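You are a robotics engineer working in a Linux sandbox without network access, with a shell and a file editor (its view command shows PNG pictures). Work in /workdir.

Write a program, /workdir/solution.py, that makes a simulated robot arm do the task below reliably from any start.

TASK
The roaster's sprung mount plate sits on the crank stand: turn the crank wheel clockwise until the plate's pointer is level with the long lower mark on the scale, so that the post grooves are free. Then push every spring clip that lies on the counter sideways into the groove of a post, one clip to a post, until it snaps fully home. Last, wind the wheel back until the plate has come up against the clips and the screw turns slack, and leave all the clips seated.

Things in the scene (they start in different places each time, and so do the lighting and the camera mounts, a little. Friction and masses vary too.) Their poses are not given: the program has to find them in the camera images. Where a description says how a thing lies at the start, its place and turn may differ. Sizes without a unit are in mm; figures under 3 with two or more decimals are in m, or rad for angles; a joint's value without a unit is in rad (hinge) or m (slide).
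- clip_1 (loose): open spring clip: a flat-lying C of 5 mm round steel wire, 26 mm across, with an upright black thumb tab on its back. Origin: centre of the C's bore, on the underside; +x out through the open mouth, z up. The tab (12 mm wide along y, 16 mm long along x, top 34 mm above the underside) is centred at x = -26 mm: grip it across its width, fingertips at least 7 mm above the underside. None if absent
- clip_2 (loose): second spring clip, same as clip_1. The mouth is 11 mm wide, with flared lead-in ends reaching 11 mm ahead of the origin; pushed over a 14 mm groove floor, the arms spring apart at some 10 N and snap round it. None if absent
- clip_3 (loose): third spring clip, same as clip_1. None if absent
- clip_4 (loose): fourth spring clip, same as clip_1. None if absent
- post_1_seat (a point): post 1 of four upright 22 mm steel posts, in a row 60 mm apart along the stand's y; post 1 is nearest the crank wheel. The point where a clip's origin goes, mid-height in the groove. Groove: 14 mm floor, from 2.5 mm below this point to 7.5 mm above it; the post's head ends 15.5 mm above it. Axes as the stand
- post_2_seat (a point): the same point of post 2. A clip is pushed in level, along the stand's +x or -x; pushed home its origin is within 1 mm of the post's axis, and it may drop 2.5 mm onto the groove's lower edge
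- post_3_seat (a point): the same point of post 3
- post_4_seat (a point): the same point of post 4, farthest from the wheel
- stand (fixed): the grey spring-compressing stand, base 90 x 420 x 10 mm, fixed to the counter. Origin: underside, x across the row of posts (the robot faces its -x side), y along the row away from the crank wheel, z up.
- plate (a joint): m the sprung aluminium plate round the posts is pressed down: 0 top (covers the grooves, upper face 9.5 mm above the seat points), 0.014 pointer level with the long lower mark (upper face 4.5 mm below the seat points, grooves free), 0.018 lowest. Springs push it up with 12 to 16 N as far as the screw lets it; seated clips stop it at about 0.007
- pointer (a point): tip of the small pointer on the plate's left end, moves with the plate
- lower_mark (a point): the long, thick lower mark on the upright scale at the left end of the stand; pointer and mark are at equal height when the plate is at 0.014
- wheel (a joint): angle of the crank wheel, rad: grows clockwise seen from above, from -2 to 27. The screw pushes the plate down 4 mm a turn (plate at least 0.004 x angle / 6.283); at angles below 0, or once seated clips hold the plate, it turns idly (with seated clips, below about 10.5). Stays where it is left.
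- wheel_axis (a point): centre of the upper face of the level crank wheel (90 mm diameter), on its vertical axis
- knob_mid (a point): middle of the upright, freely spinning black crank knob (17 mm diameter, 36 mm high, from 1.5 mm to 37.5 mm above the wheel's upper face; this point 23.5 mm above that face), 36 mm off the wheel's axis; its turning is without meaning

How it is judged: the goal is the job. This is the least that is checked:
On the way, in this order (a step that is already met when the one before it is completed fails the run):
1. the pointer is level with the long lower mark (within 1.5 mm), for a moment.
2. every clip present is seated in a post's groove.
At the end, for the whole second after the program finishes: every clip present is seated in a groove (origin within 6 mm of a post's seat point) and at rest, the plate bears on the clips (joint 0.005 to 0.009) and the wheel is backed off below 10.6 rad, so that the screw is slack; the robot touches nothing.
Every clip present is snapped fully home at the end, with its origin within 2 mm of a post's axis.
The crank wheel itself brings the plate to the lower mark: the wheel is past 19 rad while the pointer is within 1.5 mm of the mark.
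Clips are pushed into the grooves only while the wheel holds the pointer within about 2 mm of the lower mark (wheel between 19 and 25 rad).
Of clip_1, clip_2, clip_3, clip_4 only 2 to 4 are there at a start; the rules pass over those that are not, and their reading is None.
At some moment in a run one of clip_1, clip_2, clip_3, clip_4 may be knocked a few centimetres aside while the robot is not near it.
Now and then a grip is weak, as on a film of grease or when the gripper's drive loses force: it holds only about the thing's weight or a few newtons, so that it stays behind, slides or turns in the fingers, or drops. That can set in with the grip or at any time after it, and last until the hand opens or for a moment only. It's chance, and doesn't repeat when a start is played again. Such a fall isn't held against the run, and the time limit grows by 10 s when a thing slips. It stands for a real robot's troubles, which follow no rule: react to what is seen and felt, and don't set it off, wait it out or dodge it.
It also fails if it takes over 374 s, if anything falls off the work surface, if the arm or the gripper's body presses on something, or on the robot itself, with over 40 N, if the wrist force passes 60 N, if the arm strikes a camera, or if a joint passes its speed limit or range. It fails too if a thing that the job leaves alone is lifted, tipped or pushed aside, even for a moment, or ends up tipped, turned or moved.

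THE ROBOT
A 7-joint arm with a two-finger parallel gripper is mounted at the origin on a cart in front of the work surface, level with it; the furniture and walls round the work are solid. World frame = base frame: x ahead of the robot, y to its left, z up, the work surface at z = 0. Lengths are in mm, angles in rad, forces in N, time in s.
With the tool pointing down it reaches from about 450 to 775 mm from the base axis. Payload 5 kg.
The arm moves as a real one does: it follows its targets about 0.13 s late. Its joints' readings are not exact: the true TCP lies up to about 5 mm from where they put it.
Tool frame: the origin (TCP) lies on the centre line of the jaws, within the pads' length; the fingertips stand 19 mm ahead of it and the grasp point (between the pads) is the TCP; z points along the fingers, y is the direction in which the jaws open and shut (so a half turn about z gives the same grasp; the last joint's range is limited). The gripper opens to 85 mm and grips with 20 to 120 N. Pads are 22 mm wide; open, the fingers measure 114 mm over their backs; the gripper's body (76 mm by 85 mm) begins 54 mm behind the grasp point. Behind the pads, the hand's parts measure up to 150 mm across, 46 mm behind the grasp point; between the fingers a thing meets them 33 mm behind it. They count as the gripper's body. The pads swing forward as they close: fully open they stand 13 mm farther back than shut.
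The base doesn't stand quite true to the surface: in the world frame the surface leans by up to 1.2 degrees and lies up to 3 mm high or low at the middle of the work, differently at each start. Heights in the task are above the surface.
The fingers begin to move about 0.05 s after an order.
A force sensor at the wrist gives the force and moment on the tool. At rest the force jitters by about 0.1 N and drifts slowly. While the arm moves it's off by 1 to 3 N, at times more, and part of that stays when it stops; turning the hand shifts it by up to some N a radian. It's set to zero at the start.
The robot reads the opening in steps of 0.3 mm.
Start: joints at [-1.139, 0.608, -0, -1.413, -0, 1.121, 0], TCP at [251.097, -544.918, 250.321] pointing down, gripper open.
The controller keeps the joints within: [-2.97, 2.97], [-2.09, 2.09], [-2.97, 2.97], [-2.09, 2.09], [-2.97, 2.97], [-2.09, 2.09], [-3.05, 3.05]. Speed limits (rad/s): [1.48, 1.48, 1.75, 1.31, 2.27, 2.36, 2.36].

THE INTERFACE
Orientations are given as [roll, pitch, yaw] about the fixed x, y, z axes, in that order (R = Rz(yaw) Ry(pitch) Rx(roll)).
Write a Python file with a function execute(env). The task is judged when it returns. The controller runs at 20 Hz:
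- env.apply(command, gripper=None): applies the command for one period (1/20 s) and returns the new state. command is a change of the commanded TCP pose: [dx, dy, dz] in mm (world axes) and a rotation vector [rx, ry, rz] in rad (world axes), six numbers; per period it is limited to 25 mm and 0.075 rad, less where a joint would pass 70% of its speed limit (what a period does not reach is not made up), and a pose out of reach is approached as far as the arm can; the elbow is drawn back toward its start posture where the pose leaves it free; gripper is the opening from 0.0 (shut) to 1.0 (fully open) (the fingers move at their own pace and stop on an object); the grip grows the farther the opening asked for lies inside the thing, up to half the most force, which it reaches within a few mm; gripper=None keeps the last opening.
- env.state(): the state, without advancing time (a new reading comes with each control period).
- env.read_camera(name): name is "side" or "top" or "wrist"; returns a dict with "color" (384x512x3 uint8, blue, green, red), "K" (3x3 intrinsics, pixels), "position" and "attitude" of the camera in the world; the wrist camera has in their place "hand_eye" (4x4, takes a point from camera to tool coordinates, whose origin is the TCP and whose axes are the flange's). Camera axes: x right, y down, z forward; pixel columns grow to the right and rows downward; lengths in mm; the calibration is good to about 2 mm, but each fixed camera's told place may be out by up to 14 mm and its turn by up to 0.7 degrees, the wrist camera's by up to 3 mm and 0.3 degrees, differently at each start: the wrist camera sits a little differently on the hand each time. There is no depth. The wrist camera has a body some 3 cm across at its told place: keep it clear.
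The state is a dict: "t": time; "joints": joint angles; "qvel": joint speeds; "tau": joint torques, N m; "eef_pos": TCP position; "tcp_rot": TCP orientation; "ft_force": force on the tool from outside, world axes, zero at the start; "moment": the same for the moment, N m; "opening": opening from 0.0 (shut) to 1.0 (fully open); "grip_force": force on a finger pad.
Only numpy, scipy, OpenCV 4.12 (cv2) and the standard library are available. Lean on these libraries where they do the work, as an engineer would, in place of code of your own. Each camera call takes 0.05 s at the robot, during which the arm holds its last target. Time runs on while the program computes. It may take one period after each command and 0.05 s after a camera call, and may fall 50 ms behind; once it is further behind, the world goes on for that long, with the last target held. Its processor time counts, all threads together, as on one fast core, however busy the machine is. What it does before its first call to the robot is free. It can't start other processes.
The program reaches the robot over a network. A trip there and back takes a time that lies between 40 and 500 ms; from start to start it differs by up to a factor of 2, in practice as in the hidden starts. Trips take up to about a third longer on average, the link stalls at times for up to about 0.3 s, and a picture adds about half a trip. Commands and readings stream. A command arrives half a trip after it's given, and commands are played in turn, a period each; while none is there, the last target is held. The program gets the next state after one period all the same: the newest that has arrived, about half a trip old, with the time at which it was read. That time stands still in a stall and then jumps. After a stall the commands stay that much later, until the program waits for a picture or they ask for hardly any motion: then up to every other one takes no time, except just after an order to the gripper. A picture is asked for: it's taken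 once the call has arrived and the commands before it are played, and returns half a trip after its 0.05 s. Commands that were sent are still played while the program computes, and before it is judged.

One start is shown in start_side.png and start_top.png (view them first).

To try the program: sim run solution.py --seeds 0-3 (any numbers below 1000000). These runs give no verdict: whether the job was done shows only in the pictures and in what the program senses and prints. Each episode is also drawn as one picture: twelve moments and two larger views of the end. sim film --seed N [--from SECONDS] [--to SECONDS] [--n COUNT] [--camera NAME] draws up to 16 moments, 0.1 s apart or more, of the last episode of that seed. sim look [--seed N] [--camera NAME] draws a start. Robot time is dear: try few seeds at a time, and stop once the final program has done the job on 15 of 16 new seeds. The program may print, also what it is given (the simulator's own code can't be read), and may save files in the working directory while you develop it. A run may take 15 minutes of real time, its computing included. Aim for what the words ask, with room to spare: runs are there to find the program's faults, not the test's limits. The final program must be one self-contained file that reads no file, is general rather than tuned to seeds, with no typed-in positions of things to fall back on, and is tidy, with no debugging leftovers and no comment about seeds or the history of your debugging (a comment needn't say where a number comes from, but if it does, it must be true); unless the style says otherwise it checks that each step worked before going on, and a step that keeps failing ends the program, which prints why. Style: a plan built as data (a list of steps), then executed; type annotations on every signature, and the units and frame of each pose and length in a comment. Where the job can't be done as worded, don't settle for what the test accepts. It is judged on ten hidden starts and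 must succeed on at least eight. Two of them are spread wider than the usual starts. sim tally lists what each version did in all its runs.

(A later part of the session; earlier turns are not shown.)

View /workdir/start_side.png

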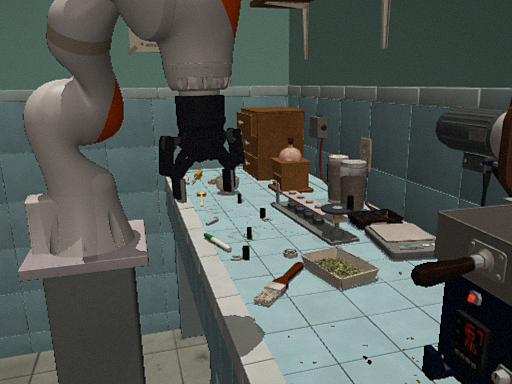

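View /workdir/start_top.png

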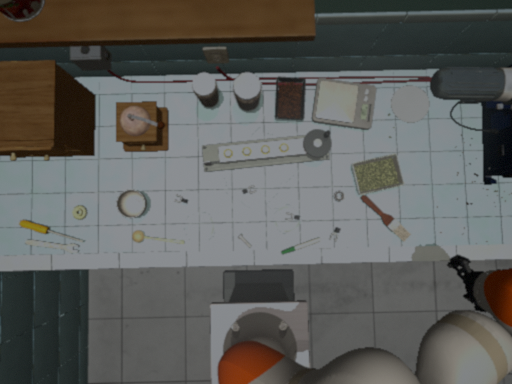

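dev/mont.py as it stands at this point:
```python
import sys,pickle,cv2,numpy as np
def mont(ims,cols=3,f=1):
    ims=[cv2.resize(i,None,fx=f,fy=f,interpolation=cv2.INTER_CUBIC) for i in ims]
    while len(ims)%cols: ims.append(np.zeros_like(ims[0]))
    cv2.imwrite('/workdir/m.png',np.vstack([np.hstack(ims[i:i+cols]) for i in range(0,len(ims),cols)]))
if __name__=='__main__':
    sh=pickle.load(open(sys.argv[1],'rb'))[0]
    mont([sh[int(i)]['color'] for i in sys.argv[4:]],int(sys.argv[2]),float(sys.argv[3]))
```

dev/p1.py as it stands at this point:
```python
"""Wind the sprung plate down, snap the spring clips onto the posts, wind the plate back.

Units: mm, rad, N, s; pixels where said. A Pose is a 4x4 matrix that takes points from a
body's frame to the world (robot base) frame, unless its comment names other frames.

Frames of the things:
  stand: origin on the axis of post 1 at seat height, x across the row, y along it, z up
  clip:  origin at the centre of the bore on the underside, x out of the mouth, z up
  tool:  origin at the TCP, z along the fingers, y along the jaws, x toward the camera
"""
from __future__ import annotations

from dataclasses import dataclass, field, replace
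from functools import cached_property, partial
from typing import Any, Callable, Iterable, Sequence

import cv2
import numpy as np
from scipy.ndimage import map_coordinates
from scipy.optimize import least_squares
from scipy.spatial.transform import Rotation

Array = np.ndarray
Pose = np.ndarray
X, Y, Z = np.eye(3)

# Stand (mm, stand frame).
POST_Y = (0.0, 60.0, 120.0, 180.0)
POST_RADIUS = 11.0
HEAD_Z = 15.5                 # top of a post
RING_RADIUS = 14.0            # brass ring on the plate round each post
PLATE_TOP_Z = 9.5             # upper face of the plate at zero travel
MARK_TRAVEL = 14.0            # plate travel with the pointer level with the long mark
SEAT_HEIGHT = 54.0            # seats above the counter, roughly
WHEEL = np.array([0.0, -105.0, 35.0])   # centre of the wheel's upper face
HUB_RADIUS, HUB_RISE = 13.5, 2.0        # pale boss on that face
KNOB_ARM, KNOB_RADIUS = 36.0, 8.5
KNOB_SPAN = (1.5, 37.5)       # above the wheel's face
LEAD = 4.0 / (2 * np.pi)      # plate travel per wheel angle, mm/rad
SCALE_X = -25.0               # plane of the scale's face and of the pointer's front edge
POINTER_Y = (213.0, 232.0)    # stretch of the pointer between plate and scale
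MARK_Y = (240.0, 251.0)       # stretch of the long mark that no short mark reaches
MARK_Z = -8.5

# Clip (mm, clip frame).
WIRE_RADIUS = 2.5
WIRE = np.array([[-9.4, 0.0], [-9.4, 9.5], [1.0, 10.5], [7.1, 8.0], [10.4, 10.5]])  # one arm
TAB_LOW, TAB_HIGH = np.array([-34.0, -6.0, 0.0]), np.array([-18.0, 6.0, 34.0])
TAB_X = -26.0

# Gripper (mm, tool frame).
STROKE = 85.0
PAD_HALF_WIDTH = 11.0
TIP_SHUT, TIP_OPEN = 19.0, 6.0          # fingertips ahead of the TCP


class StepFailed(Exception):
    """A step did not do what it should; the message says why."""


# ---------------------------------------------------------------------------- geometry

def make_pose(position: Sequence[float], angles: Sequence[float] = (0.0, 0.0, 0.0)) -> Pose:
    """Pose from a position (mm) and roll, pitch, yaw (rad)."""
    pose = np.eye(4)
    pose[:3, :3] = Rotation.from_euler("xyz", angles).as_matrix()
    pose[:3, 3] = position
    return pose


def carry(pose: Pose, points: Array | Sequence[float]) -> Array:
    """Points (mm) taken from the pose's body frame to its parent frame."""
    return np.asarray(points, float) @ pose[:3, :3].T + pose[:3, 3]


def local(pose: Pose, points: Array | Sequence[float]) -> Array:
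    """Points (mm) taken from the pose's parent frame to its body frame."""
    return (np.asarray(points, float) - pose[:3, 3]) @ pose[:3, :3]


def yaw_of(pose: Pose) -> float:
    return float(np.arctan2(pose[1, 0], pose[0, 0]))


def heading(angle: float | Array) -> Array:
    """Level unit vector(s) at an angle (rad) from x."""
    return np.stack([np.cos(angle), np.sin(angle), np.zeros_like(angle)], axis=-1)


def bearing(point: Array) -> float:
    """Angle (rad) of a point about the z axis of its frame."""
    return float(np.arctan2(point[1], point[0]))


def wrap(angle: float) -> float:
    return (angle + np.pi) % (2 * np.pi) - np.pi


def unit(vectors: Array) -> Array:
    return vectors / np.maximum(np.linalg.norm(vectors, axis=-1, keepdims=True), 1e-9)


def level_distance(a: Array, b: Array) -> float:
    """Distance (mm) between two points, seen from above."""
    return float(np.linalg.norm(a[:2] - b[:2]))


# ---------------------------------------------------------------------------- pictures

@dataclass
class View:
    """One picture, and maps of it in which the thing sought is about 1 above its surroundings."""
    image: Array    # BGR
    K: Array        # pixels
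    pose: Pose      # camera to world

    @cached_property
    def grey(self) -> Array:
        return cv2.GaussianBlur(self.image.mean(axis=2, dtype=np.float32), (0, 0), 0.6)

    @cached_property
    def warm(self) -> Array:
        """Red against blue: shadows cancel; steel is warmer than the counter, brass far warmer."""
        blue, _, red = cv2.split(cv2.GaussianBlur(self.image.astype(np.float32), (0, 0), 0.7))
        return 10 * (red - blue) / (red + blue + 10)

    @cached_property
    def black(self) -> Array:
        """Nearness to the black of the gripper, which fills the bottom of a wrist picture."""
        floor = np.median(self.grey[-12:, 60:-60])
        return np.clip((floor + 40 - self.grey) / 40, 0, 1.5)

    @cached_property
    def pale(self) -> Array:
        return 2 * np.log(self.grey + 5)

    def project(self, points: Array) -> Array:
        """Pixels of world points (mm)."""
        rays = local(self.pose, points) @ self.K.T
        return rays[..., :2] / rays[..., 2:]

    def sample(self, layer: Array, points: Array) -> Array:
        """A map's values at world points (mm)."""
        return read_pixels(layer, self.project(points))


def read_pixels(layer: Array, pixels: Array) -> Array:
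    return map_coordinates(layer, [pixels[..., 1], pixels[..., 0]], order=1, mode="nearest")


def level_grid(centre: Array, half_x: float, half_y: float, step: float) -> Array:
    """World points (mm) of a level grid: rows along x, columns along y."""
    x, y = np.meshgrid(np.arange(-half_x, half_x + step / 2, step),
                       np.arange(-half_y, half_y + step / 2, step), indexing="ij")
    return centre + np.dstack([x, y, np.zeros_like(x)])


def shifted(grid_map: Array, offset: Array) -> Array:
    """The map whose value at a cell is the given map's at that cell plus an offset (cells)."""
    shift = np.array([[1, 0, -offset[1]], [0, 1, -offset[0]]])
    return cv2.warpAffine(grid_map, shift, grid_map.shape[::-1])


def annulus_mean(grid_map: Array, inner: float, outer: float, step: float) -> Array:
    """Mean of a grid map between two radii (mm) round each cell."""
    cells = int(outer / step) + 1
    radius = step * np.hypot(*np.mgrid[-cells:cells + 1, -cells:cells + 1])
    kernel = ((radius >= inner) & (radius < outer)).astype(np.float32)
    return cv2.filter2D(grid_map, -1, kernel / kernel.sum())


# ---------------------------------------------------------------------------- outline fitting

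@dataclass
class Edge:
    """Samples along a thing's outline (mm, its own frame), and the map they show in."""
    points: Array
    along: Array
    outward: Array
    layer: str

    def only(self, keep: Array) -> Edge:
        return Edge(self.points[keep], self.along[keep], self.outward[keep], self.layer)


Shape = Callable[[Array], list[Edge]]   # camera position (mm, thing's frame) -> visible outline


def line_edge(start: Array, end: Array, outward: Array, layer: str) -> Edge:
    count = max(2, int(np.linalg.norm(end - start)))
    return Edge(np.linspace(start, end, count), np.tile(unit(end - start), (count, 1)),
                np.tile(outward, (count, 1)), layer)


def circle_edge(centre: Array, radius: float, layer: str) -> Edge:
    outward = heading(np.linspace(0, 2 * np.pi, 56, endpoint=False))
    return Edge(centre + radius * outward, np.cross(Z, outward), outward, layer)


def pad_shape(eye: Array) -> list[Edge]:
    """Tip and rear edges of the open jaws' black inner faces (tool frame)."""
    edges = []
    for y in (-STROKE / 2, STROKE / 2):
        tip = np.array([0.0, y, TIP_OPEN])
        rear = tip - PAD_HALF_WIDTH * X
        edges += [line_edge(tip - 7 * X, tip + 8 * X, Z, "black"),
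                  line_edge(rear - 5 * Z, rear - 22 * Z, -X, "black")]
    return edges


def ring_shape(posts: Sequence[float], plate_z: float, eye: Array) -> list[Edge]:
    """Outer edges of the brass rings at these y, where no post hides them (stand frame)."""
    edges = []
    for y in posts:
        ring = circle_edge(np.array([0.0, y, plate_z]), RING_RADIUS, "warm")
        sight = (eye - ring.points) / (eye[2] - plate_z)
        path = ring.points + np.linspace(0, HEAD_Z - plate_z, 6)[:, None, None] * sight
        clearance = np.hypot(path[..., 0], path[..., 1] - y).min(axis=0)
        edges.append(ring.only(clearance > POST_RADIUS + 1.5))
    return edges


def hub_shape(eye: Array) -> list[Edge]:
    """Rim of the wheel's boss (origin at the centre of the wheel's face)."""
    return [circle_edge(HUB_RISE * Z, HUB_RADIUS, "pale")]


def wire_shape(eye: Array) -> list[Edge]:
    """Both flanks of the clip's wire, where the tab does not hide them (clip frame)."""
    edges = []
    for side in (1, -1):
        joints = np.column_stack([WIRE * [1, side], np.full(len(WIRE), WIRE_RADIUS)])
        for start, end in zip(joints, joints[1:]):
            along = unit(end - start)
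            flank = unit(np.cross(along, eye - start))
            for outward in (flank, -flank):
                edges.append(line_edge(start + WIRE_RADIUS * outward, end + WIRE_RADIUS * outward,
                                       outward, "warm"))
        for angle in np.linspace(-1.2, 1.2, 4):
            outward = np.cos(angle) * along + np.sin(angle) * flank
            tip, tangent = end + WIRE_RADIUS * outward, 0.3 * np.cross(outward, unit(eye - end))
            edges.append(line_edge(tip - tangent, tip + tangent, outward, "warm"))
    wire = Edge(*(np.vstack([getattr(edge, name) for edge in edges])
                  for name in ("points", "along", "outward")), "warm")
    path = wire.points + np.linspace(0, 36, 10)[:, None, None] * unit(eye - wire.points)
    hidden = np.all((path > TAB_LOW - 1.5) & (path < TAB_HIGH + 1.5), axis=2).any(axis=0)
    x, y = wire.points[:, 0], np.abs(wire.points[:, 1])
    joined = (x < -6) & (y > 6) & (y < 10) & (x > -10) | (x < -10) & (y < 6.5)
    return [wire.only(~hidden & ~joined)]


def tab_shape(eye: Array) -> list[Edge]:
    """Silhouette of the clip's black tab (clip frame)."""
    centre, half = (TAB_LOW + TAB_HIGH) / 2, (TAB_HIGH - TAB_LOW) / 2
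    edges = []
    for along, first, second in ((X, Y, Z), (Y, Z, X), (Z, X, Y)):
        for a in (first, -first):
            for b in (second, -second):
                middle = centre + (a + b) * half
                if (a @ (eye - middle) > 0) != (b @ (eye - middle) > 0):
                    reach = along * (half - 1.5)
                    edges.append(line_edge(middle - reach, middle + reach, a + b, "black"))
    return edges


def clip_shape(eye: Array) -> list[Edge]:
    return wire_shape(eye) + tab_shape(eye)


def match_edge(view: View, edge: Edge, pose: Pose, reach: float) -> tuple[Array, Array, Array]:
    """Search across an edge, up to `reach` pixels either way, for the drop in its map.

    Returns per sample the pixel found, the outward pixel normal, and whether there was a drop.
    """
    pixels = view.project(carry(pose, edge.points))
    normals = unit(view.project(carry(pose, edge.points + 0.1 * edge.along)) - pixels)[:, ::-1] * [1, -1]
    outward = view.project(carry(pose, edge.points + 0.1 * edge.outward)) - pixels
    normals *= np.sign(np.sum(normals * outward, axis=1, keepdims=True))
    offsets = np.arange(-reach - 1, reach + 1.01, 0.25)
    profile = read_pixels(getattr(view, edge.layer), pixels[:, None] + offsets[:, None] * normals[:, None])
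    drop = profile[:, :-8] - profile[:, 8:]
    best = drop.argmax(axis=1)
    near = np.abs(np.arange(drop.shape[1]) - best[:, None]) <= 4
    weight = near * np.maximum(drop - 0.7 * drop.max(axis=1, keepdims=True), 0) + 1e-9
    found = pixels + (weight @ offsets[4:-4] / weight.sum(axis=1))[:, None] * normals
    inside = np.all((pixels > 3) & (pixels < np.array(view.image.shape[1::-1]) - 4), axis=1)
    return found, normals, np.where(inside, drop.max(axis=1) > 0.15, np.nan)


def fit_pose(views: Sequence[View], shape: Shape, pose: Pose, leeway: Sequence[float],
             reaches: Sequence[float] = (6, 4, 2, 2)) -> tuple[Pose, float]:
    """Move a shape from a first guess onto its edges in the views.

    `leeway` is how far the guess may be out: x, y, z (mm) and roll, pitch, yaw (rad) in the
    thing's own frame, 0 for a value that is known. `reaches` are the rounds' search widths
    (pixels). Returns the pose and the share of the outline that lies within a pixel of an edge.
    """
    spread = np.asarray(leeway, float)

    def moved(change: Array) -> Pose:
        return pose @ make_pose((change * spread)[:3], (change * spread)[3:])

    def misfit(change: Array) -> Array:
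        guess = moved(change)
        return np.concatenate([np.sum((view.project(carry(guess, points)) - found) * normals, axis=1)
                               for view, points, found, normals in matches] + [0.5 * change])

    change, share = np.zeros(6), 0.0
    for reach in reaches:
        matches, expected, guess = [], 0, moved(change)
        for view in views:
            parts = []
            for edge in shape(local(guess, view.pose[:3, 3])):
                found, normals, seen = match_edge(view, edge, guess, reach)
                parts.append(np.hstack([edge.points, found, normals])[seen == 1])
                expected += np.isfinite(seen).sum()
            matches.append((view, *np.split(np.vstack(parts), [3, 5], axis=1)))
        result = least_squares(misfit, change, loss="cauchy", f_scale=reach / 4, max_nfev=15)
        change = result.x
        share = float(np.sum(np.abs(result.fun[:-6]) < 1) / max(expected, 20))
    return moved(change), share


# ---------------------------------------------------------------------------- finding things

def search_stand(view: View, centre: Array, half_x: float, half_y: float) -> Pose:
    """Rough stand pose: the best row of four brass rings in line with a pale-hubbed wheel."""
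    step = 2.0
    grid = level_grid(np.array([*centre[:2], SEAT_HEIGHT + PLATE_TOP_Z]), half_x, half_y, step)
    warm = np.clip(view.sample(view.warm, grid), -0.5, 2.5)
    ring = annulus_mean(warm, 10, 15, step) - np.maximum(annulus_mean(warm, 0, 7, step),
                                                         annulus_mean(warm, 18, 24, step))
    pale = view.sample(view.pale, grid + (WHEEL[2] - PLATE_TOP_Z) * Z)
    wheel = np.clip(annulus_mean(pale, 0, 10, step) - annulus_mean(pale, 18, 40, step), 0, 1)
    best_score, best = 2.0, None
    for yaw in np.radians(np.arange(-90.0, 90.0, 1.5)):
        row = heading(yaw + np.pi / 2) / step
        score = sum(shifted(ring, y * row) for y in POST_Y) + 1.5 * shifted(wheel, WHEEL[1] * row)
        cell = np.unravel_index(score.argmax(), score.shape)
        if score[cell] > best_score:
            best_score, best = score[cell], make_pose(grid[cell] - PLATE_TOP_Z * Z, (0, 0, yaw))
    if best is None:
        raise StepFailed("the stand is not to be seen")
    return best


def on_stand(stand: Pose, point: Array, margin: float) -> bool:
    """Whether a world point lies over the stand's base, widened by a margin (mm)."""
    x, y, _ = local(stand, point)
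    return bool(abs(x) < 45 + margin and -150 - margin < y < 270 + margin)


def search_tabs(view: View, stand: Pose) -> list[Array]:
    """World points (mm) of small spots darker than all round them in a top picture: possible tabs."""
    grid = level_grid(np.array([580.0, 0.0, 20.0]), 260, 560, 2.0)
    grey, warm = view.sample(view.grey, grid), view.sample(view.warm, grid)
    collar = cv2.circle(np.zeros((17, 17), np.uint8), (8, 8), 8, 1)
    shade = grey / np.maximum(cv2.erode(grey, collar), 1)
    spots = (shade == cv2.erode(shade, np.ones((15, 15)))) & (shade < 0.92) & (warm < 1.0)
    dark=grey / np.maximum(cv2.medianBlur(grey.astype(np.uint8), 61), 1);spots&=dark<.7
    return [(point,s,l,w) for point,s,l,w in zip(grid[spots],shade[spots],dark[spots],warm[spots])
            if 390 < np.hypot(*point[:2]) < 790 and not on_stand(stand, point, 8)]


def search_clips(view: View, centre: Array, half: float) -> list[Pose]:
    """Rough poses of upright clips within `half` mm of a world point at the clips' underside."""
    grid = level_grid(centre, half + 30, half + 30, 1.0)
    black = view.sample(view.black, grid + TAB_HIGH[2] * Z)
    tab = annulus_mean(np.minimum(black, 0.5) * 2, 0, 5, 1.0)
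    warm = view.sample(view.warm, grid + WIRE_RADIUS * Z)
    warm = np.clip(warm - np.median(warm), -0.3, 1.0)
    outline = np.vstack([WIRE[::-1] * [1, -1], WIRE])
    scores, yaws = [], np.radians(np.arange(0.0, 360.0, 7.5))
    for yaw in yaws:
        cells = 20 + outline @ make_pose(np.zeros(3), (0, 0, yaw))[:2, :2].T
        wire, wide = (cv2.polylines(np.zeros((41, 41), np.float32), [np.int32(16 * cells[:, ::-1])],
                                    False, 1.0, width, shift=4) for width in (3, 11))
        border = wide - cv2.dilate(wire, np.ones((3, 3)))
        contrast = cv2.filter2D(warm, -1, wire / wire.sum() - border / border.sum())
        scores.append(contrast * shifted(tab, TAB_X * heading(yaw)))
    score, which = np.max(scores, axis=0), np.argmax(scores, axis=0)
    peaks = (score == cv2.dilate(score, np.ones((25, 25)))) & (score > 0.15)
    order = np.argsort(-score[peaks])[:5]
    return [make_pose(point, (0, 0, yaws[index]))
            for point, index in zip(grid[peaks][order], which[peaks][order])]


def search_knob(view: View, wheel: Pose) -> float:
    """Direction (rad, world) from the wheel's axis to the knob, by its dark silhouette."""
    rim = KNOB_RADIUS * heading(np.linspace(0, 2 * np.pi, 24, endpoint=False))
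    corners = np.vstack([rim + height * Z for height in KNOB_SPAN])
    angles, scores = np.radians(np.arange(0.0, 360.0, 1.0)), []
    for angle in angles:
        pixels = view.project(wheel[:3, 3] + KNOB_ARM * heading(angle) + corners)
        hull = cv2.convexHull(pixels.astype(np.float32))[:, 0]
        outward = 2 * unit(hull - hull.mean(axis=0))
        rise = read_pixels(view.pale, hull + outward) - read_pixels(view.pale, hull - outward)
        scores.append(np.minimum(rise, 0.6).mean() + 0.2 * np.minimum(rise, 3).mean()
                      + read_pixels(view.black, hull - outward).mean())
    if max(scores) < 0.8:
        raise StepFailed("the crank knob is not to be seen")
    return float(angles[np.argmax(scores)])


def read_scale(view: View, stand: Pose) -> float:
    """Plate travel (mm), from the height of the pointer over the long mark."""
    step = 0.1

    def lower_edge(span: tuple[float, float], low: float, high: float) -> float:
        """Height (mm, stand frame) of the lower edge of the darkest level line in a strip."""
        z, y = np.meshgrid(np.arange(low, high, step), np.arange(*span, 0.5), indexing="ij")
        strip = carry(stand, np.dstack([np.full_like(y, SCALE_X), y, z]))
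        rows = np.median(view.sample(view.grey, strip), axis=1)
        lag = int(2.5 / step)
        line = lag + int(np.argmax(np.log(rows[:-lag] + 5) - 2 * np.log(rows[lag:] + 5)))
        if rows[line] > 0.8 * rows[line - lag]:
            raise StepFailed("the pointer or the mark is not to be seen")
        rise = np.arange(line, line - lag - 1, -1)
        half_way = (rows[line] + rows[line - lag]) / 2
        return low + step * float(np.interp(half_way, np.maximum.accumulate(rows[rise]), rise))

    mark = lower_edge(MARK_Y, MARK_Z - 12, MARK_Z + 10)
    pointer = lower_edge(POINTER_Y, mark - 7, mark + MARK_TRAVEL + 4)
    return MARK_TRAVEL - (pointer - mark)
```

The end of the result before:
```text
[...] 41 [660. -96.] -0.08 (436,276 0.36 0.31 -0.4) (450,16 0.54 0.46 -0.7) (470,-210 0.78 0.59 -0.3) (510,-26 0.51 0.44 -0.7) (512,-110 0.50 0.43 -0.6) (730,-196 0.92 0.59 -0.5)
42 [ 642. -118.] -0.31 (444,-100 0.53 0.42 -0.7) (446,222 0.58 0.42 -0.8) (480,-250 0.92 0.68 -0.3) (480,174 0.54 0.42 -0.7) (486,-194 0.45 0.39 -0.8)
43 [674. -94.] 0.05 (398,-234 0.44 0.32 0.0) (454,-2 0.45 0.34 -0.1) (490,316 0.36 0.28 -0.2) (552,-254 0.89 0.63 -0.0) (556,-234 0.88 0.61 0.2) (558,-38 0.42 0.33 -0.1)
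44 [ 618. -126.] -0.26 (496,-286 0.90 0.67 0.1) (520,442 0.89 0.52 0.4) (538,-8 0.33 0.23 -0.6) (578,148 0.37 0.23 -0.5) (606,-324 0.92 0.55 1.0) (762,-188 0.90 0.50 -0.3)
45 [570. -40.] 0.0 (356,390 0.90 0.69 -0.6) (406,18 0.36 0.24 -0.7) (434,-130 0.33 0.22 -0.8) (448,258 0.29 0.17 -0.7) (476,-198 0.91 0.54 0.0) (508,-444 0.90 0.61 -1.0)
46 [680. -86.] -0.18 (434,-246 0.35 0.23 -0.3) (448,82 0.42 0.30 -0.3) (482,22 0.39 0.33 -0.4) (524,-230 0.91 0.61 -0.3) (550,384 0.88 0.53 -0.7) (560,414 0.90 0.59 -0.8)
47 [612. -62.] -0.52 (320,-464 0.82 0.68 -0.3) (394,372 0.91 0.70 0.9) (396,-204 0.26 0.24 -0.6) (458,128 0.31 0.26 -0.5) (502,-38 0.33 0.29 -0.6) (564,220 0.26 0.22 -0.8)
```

```bash
cd /workdir; python3 -c "
import sys;sys.path.insert(0,'dev')
from mont import *
mont([np.clip(cv2.imread(f'data/top/{k}.png')[110:270,140:380]*1.5,0,255).astype('u1') for k in (20,21,45,15)],2,4)"
```

View /workdir/m.png

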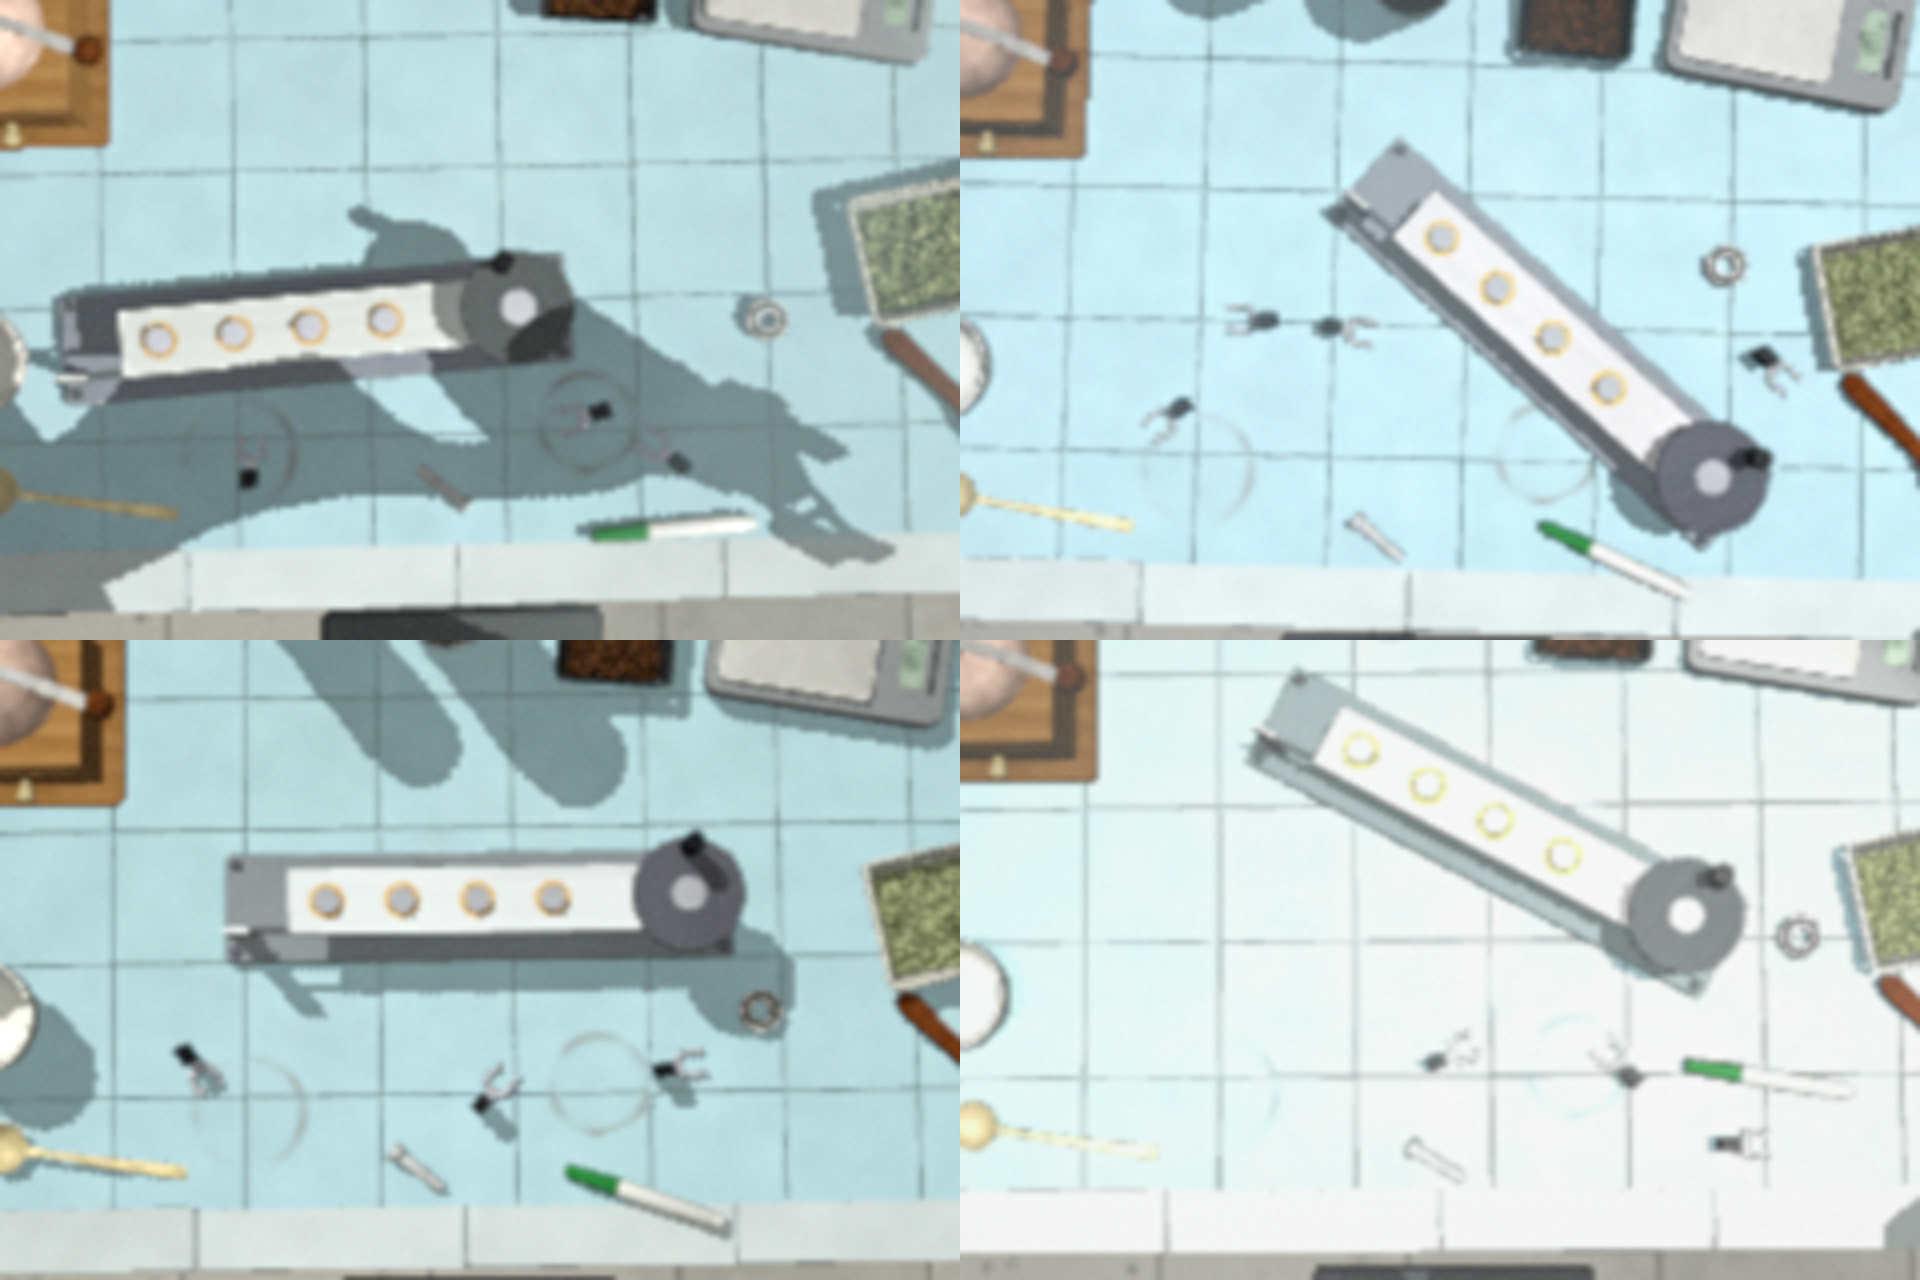

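```bash
cd /workdir; python3 - <<'E'
s=open('dev/p1.py').read()
a=s.index('def search_tabs');b=s.index('def search_clips')
s=s[:a]+'''def search_tabs(view: View, stand: Pose) -> list[Array]:
    """World points (mm) of small spots darker than all round them in a top picture: possible tabs."""
    grid = level_grid(np.array([580.0, 0.0, 20.0]), 260, 560, 2.0)
    grey = view.sample(view.grey, grid)
    collar = cv2.circle(np.zeros((17, 17), np.uint8), (8, 8), 8, 1)
    shade = grey / np.maximum(cv2.erode(grey, collar), 1)
    spots = ((shade == cv2.erode(shade, np.ones((15, 15)))) & (shade < 0.77)
             & (grey < 0.67 * cv2.medianBlur(grey.astype(np.uint8), 61))
             & (view.sample(view.warm, grid) < 1.0))
    return [point for point in grid[spots]
            if 380 < np.hypot(*point[:2]) < 790 and not on_stand(stand, point, 8)]


'''+s[b:]
s=s.replace("np.clip((floor + 40 - self.grey) / 40, 0, 1.5)","np.clip((floor + 50 - self.grey) / 50, 0, 1.5)")
s=s.replace('''    profile = read_pixels(getattr(view, edge.layer), pixels[:, None] + offsets[:, None] * normals[:, None])
    drop = profile[:, :-8] - profile[:, 8:]
    best = drop.argmax(axis=1)
    near = np.abs(np.arange(drop.shape[1]) - best[:, None]) <= 4
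    weight = near * np.maximum(drop - 0.7 * drop.max(axis=1, keepdims=True), 0) + 1e-9
''','''    probes = pixels[:, None] + offsets[:, None] * normals[:, None]
    profile = read_pixels(getattr(view, edge.layer), probes)
    drop = profile[:, :-8] - profile[:, 8:]
    if edge.layer != "warm":    # the brightness maps are not linear, which would shift the edge
        profile = read_pixels(view.grey, probes)
    slope = np.abs(profile[:, :-8] - profile[:, 8:])
    slope *= np.abs(np.arange(drop.shape[1]) - drop.argmax(axis=1)[:, None]) <= 6
    weight = np.maximum(slope - 0.7 * slope.max(axis=1, keepdims=True), 0) + 1e-9
''')
open('dev/p1.py','w').write(s)
E
python3 dev/t1.py | awk '!/clip/ || $NF>0.45'
cat > dev/p2.py <<'E'


# ---------------------------------------------------------------------------- the robot

PERIOD = 0.05
TURN_LIMIT = 2.9              # rad the hand may turn either way from facing away from the base
REACH = (420.0, 775.0)        # mm from the base axis


def hand_pose(position: Array, yaw: float, tilt: float = 0.0) -> Pose:
    """Tool pointing down at a world point, x at `yaw`, fingers swung `tilt` away from the camera."""
    return make_pose(position, (np.pi, tilt, yaw))


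def reachable_yaw(yaw: float, position: Array, limit: float = TURN_LIMIT) -> float:
    """The hand yaw nearest to `yaw` that the last joint allows at a world point."""
    return bearing(position) + float(np.clip(wrap(yaw - bearing(position)), -limit, limit))


class Robot:
    """Streams smooth motions and keeps track of the commanded pose."""

    def __init__(self, env: Any) -> None:
        self.env = env
        self.state: dict[str, Any] = env.state()
        self.target: Pose = self.tool
        self.yaw, self.tilt = yaw_of(self.target), 0.0
        self.camera_fix: Pose = np.eye(4)     # told tool frame to true tool frame

    @property
    def tool(self) -> Pose:
        return make_pose(self.state["eef_pos"], self.state["tcp_rot"])

    @property
    def position(self) -> Array:
        """Commanded TCP (mm, world)."""
        return self.target[:3, 3].copy()

    @property
    def force(self) -> Array:
        return np.asarray(self.state["ft_force"])

    @property
    def gap(self) -> float:
        """Opening of the jaws (mm)."""
        return STROKE * self.state["opening"]

    def command(self, position: Array, yaw: float, tilt: float = 0.0) -> None:
        pose = hand_pose(position, yaw, tilt)
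        turn = Rotation.from_matrix(pose[:3, :3] @ self.target[:3, :3].T).as_rotvec()
        self.state = self.env.apply(np.concatenate([position - self.position, turn]))
        self.target, self.yaw, self.tilt = pose, yaw, tilt

    def hold(self, seconds: float) -> None:
        for _ in range(round(seconds / PERIOD)):
            self.state = self.env.apply(np.zeros(6))

    def set_gap(self, gap: float) -> None:
        """Order an opening (mm) without waiting for it."""
        self.state = self.env.apply(np.zeros(6), gripper=gap / STROKE)

    def move(self, position: Array, yaw: float | None = None, tilt: float = 0.0, speed: float = 220.0,
             stop: Callable[[], bool] | None = None) -> bool:
        """Ease to a world point (mm) at a mean speed (mm/s); False if `stop` cut the move short.

        Long moves swing round the base, so that they stay within reach.
        """
        start, first_yaw, first_tilt = self.position, self.yaw, self.tilt
        yaw = self.yaw if yaw is None else yaw
        duration = max(np.linalg.norm(position - start) / speed, abs(yaw - first_yaw) / 1.0,
                       abs(tilt - first_tilt) / 0.25, 0.3)
        count = int(np.ceil(duration / PERIOD))
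        ramp = np.clip(np.minimum(np.arange(1, count + 1), np.arange(count, 0, -1))
                       / min(7, count / 4), 0, 1)
        swing = level_distance(start, position) > 100
        for share in np.cumsum(ramp) / ramp.sum():
            if stop is not None and stop():
                return False
            point = start + share * (position - start)
            if swing:
                radius = (1 - share) * np.hypot(*start[:2]) + share * np.hypot(*position[:2])
                point[:2] *= radius / np.hypot(*point[:2])
            self.command(point, first_yaw + share * (yaw - first_yaw), first_tilt + share * (tilt - first_tilt))
        return True

    def look(self, camera: str = "wrist", settle: float = 0.4) -> View:
        """Come to rest and take a picture; afterwards `state` has caught up with every command."""
        self.hold(settle)
        shot = self.env.read_camera(camera)
        self.state = self.env.state()
        if camera == "wrist":
            pose = self.tool @ self.camera_fix @ shot["hand_eye"]
        else:
            pose = make_pose(shot["position"], shot["attitude"])
        return View(shot["color"], np.asarray(shot["K"]), pose)
E
cat > dev/rec.py <<'E'


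import pickle as _pk, builtins as _b
class _Rec:
    def __init__(s,env): s.e=env; s.shots=[]; s.log=[]; s.cmd=np.array(env.state()['eef_pos'])
    def state(s): return s.e.state()
    def apply(s,c,gripper=None):
        r=s.e.apply(c,gripper=gripper); s.cmd=s.cmd+np.asarray(c)[:3]; s.log.append(dict(r,cmd=s.cmd,g=gripper)); return r
    def read_camera(s,n):
        c=s.e.read_camera(n); s.shots.append(dict(c,state=s.e.state(),k=len(s.log))); return c
_R=[]
def D(*a):
    f=lambda x: np.round(x,2) if isinstance(x,(float,np.ndarray,np.floating)) else x
    print(f'[{_R[0].state()["t"]:.1f} #{len(_R[0].shots)-1}]',*map(f,a))
_execute=execute
def execute(env):
    np.set_printoptions(precision=2,suppress=True,linewidth=200)
    r=_Rec(env);_R.append(r)
    try: _execute(r)
    finally:
        name='/workdir/data/r_%d.pkl'%(abs(r.shots[0]['position']).sum()*1000%100000); print(name)
        _pk.dump((r.shots,r.log),open(name,'wb'))
E
cat > dev/x1.py <<'E'

def touch(r,p,name):
    r.move(p+4*Z,speed=60); r.look(); f0=r.force.copy()
    for i in range(22):
        r.move(r.position-.4*Z); r.hold(.3); f=r.force-f0
        if f[2]>1: r.hold(.4); f=r.force-f0; D(name,r.position[2]-p[2],r.tool[2,3]-p[2],f)
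        if f[2]>9: break
    r.move(r.position+10*Z,speed=60)
def execute(env):
    r=Robot(env); top=r.look('top',0); s=search_stand(top,np.array([580,0,0.]),300,560); tabs=search_tabs(top,s); yaw=yaw_of(s)
    r.move(carry(s,[-40,50,200]),yaw); v0=r.look(); s=search_stand(v0,carry(s,[0,50,0]),150,260); yaw=yaw_of(s)
    r.move(carry(s,[-50,0,110]),yaw); v1=r.look()
    r.move(carry(s,[-50,150,110]),yaw); v2=r.look()
    he=np.linalg.inv(r.tool)@v2.pose
    P,q=fit_pose([View(np.max([v.image for v in (v0,v1,v2)],0),v0.K,he)],pad_shape,np.eye(4),(3,3,3,0,0,0),(14,8,4,2,2)); D('pads',P[:3,3],q)
    r.camera_fix=np.linalg.inv(P); fx=np.linalg.inv(he)@r.camera_fix@he
    v0,v1,v2=[replace(v,pose=v.pose@fx) for v in (v0,v1,v2)]
    s,q=fit_pose([v1,v2],partial(ring_shape,POST_Y,9.5),s,(5,5,8,.02,0,.03),(8,5,3,2)); D('stand',s[:3,3],q); yaw=yaw_of(s)
    r.set_gap(0); r.hold(.5)
    touch(r,carry(s,[0,120,15.5+19]),'head')
    r.move(carry(s,[0,90,15.5+19+6]),speed=60); touch(r,carry(s,[0,90,9.5+19]),'plate')
    r.move(r.position+90*Z); r.set_gap(85)
    t=tabs[0]; y=bearing(t); e=heading(y); n=heading(y+np.pi/2); t[2]=150
    r.move(t-20*e-60*n,y); a=r.look(); r.move(t-20*e+60*n); b=r.look()
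    c=search_clips(a,t*[1,1,0]+(s[2,3]-54)*Z,50)[0]
    c,q=fit_pose([a],clip_shape,c,(3,3,0,0,0,.1),(4,3,2));c,q=fit_pose([a,b],clip_shape,c,(3,3,8,0,0,.1),(8,5,3,2,2)); D('clip',c[:3,3],q,local(s,c[:3,3]))
    r.set_gap(0); p=carry(c,[-26,30,19]); r.move(p+100*Z); touch(r,p,'counter'); r.move(p+140*Z); r.set_gap(85)
    w=s@make_pose(WHEEL); r.move(carry(s,[-50,-106,130]),yaw); v=r.look()
    w,q=fit_pose([v1,v],hub_shape,w,(3,3,5,0,0,0)); D('wheel',local(s,w[:3,3]),q); k=search_knob(v,w); D('knob',wrap(k-yaw))
    c0=w[:3,3]+32*Z; r.set_gap(45); r.move(c0+36*heading(k)+60*Z); r.move(c0+36*heading(k),speed=60); r.look(); f0=r.force; r.set_gap(0); r.look(settle=.8); D('grip',r.gap,r.state['grip_force'],r.force-f0,c0,f0)
    n=300; ramp=np.clip(np.minimum(np.arange(1,n+1),np.arange(n,0,-1))/15,0,1)
    for u in np.cumsum(ramp)/ramp.sum():
        r.command(c0+36*heading(k-21*u),r.yaw)
        if np.linalg.norm(r.force-f0)>30: D('abort');break
    r.look(); D(r.force-f0,r.gap); r.set_gap(85); r.hold(.6); r.move(r.position+60*Z)
    r.move(carry(s,[-50,-106,130]),yaw); v=r.look(); w,q=fit_pose([v1,v],hub_shape,w,(3,3,5,0,0,0)); D('wheel',local(s,w[:3,3]),q);D('knob',wrap(search_knob(v,w)-yaw),wrap(k-21-yaw))
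    t=carry(s,[-25,228,0]); y=reachable_yaw(yaw+np.pi,t,2.7); p=t+62*heading(y)+15*heading(y-np.pi/2)*0; p[2]=s[2,3]+70
    r.move(p+40*Z,y); r.move(p,tilt=.2); D('scale',read_scale(r.look(),s)); r.move(p+40*Z)
    sg=np.sign(y-bearing(p))
    for d in (3.0,3.15,3.3):
        r.move(r.position,bearing(p)+sg*d); r.look(settle=1.5); D(d,r.state['joints'],wrap(yaw_of(r.tool)-r.yaw),r.tool[:3,3]-r.position)
E
cat dev/p1.py dev/p2.py dev/x1.py dev/rec.py > dev/run.py; sim run dev/run.py --seeds 1
```

```text
e1 [488. -98.  54.] -0.5759586531581288 [[ 422.  278.   20.]
 [ 428.   78.   20.]
 [ 570. -192.   20.]] 0.22000527381896973
pads [-0.9   2.24 -1.75] 1.0
stand [486. -96.  54.] [485.58 -96.61  51.47] [  1.     0.   -31.48] 0.9769585253456221 0.029850482940673828
wheel [   0.03 -105.8    36.75] 1.0
knob -0.9515094419583896 [-1.0205600731453597]
11 clip [424.01  58.44  -2.53] [421.32  57.55 -13.19] -1.384 0.97
12 clip [423.99  58.5   -2.53] [421.92  57.36  -6.77] -1.379 0.95
2 clip [423.61  60.86  -2.53] [416.6   67.42 -19.56] -1.384 0.94
2 clip [ 562.61 -165.14   -2.53] [ 561.69 -168.61  -17.15] 1.851 0.98
3 clip [ 562.76 -163.35   -2.53] [ 564.92 -161.59  -14.49] 1.854 0.97
e2_714 [ 608. -106.   54.] 0.07853981633974483 [[484. -56.  20.]
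 [490. 122.  20.]] 0.23314380645751953
pads [ 0.85  1.37 -2.54] 0.96875
stand [608. -92.  54.] [608.62 -91.46  49.69] [0.46 0.   5.03] 0.9454022988505747 0.027328968048095703
wheel [  -0.5  -105.76   36.52] 0.8860759493670886
knob 1.2387296100917382 [-1.0827921114812469, -0.5752950951180367]
3 clip [485.09 -15.49  -4.31] [479.37 -19.18 -16.77] 1.585 0.95
3 clip [468.09 152.51  -4.31] [462.99 155.43 -14.32] 2.6 0.92
4 clip [473.58 150.99  -4.31] [476.31 152.51 -17.05] 2.602 0.93
4 clip [489.58 -17.01  -4.31] [492.18 -22.92 -14.84] 1.596 0.85
5 clip [473.4  151.49  -4.31] [476.67 152.54 -15.  ] 2.601 0.92
5 clip [489.4  -16.51  -4.31] [492.95 -22.95 -14.41] 1.598 0.8
e2_666 [614.  52.  54.] 0.3141592653589793 [[ 426.  262.   20.]
 [ 438.   96.   20.]
 [ 530. -154.   20.]] 0.21376943588256836
pads [1.3  1.33 1.12] 0.9375
stand [626.  52.  54.] [626.09  51.68  53.75] [-0.46  0.   18.41] 0.9294871794871795 0.025159358978271484
wheel [  -0.67 -106.59   30.49] 1.0
knob -0.32126025782740975 [-0.6633133889047684]
4 clip [436.14  73.31  -0.25] [437.34  66.69  -9.1 ] -2.287 0.97
4 clip [434.14 238.31  -0.25] [436.21 239.    -9.14] -1.718 0.97
5 clip [436.16  73.29  -0.25] [437.82  67.33  -7.68] -2.288 0.98
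5 clip [434.16 239.29  -0.25] [436.86 239.12  -8.35] -1.715 0.97
6 clip [ 523.25 -144.73   -0.25] [ 521.27 -144.94   -9.7 ] 2.553 0.96
7 clip [ 522.25 -144.74   -0.25] [ 520.19 -145.01   -7.13] 2.553 0.95
e2_630 [566. -66.  54.] 0.07853981633974483 [[ 462.  -22.   20.]
 [ 468. -168.   20.]] 0.20533275604248047
pads [ 2.66  1.97 -0.14] 0.921875
stand [568. -62.  54.] [568.56 -62.18  48.79] [0.78 0.   4.84] 0.7957317073170732 0.026088237762451172
wheel [   0.18 -106.19   33.88] 0.9206349206349206
knob 1.34663772753325 [-0.8004009048996323, -0.1431912689141086]
1 clip [456.48 -42.17  -5.21] [449.19 -36.44 -20.94] -1.875 0.98
1 clip [ 470.48 -196.17   -5.21] [ 461.97 -198.55  -24.59] -1.595 0.98
6 clip [458.1  -41.77  -5.21] [455.06 -36.6  -18.44] -1.878 0.93
6 clip [ 471.1  -194.77   -5.21] [ 468.17 -198.17  -21.87] -1.6 0.96
7 clip [457.09 -41.77  -5.21] [454.17 -36.92 -13.69] -1.875 0.92
7 clip [ 471.09 -194.77   -5.21] [ 467.46 -197.83  -16.25] -1.595 0.92
seed 1: ran (72.48 s, 0.84 s of it while the program computed)
  peaks (forces smoothed over 0.04 s; joint_speed as a share of its limit): {'wrist_N': 29.04, 'joint_speed': 0.7}
  printed:
    [8.3 #3] pads [-0.55 -0.7  -1.55] 0.95
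    [8.4 #3] stand [666.57 -80.02  48.51] 0.87
    [15.7 #4] head 1.6 1.99 [-4.11  0.33 11.77]
    [21.9 #5] plate 1.6 1.93 [-2.79 -0.67  9.49]
    [26.6 #7] clip [458.66  27.44  -1.52] 0.71 [-210.    103.28  -50.11]
    [32.0 #8] counter 2.8 3.63 [-5.34 -0.22 23.48]
    [35.4 #9] wheel [   0.25 -105.89   36.03] 0.96
    [35.4 #9] knob 0.56
    [39.6 #11] grip 15.08 61.97 [-0.24  0.23  3.74] [ 664.73 -185.93  116.45] [ 0.69  1.3  -0.01]
    [55.7 #12] [ 2.26  5.2  10.19] 15.08
    [58.0 #13] wheel [   0.26 -105.9    36.02] 0.95
    [58.0 #13] knob -1.57 -1.59
    [62.7 #14] scale 11.93
    [66.2 #15] 3.0 [ 0.12  0.75  0.22 -1.45 -0.19  0.96 -2.87] -0.0 [ 2.14 -1.28  0.53]
    [68.6 #16] 3.15 [ 0.09  0.76  0.28 -1.45 -0.23  0.97 -2.99] -0.0 [ 2.14 -1.29  0.52]
    [71.0 #17] 3.3 [-0.03  0.79  0.47 -1.45 -0.39  1.   -3.04] -0.0 [ 2.13 -1.29  0.52]
    /workdir/data/r_83624.pkl
seed 1 drawn, picture: /workdir/pics/film_6_1.png
1 run
```

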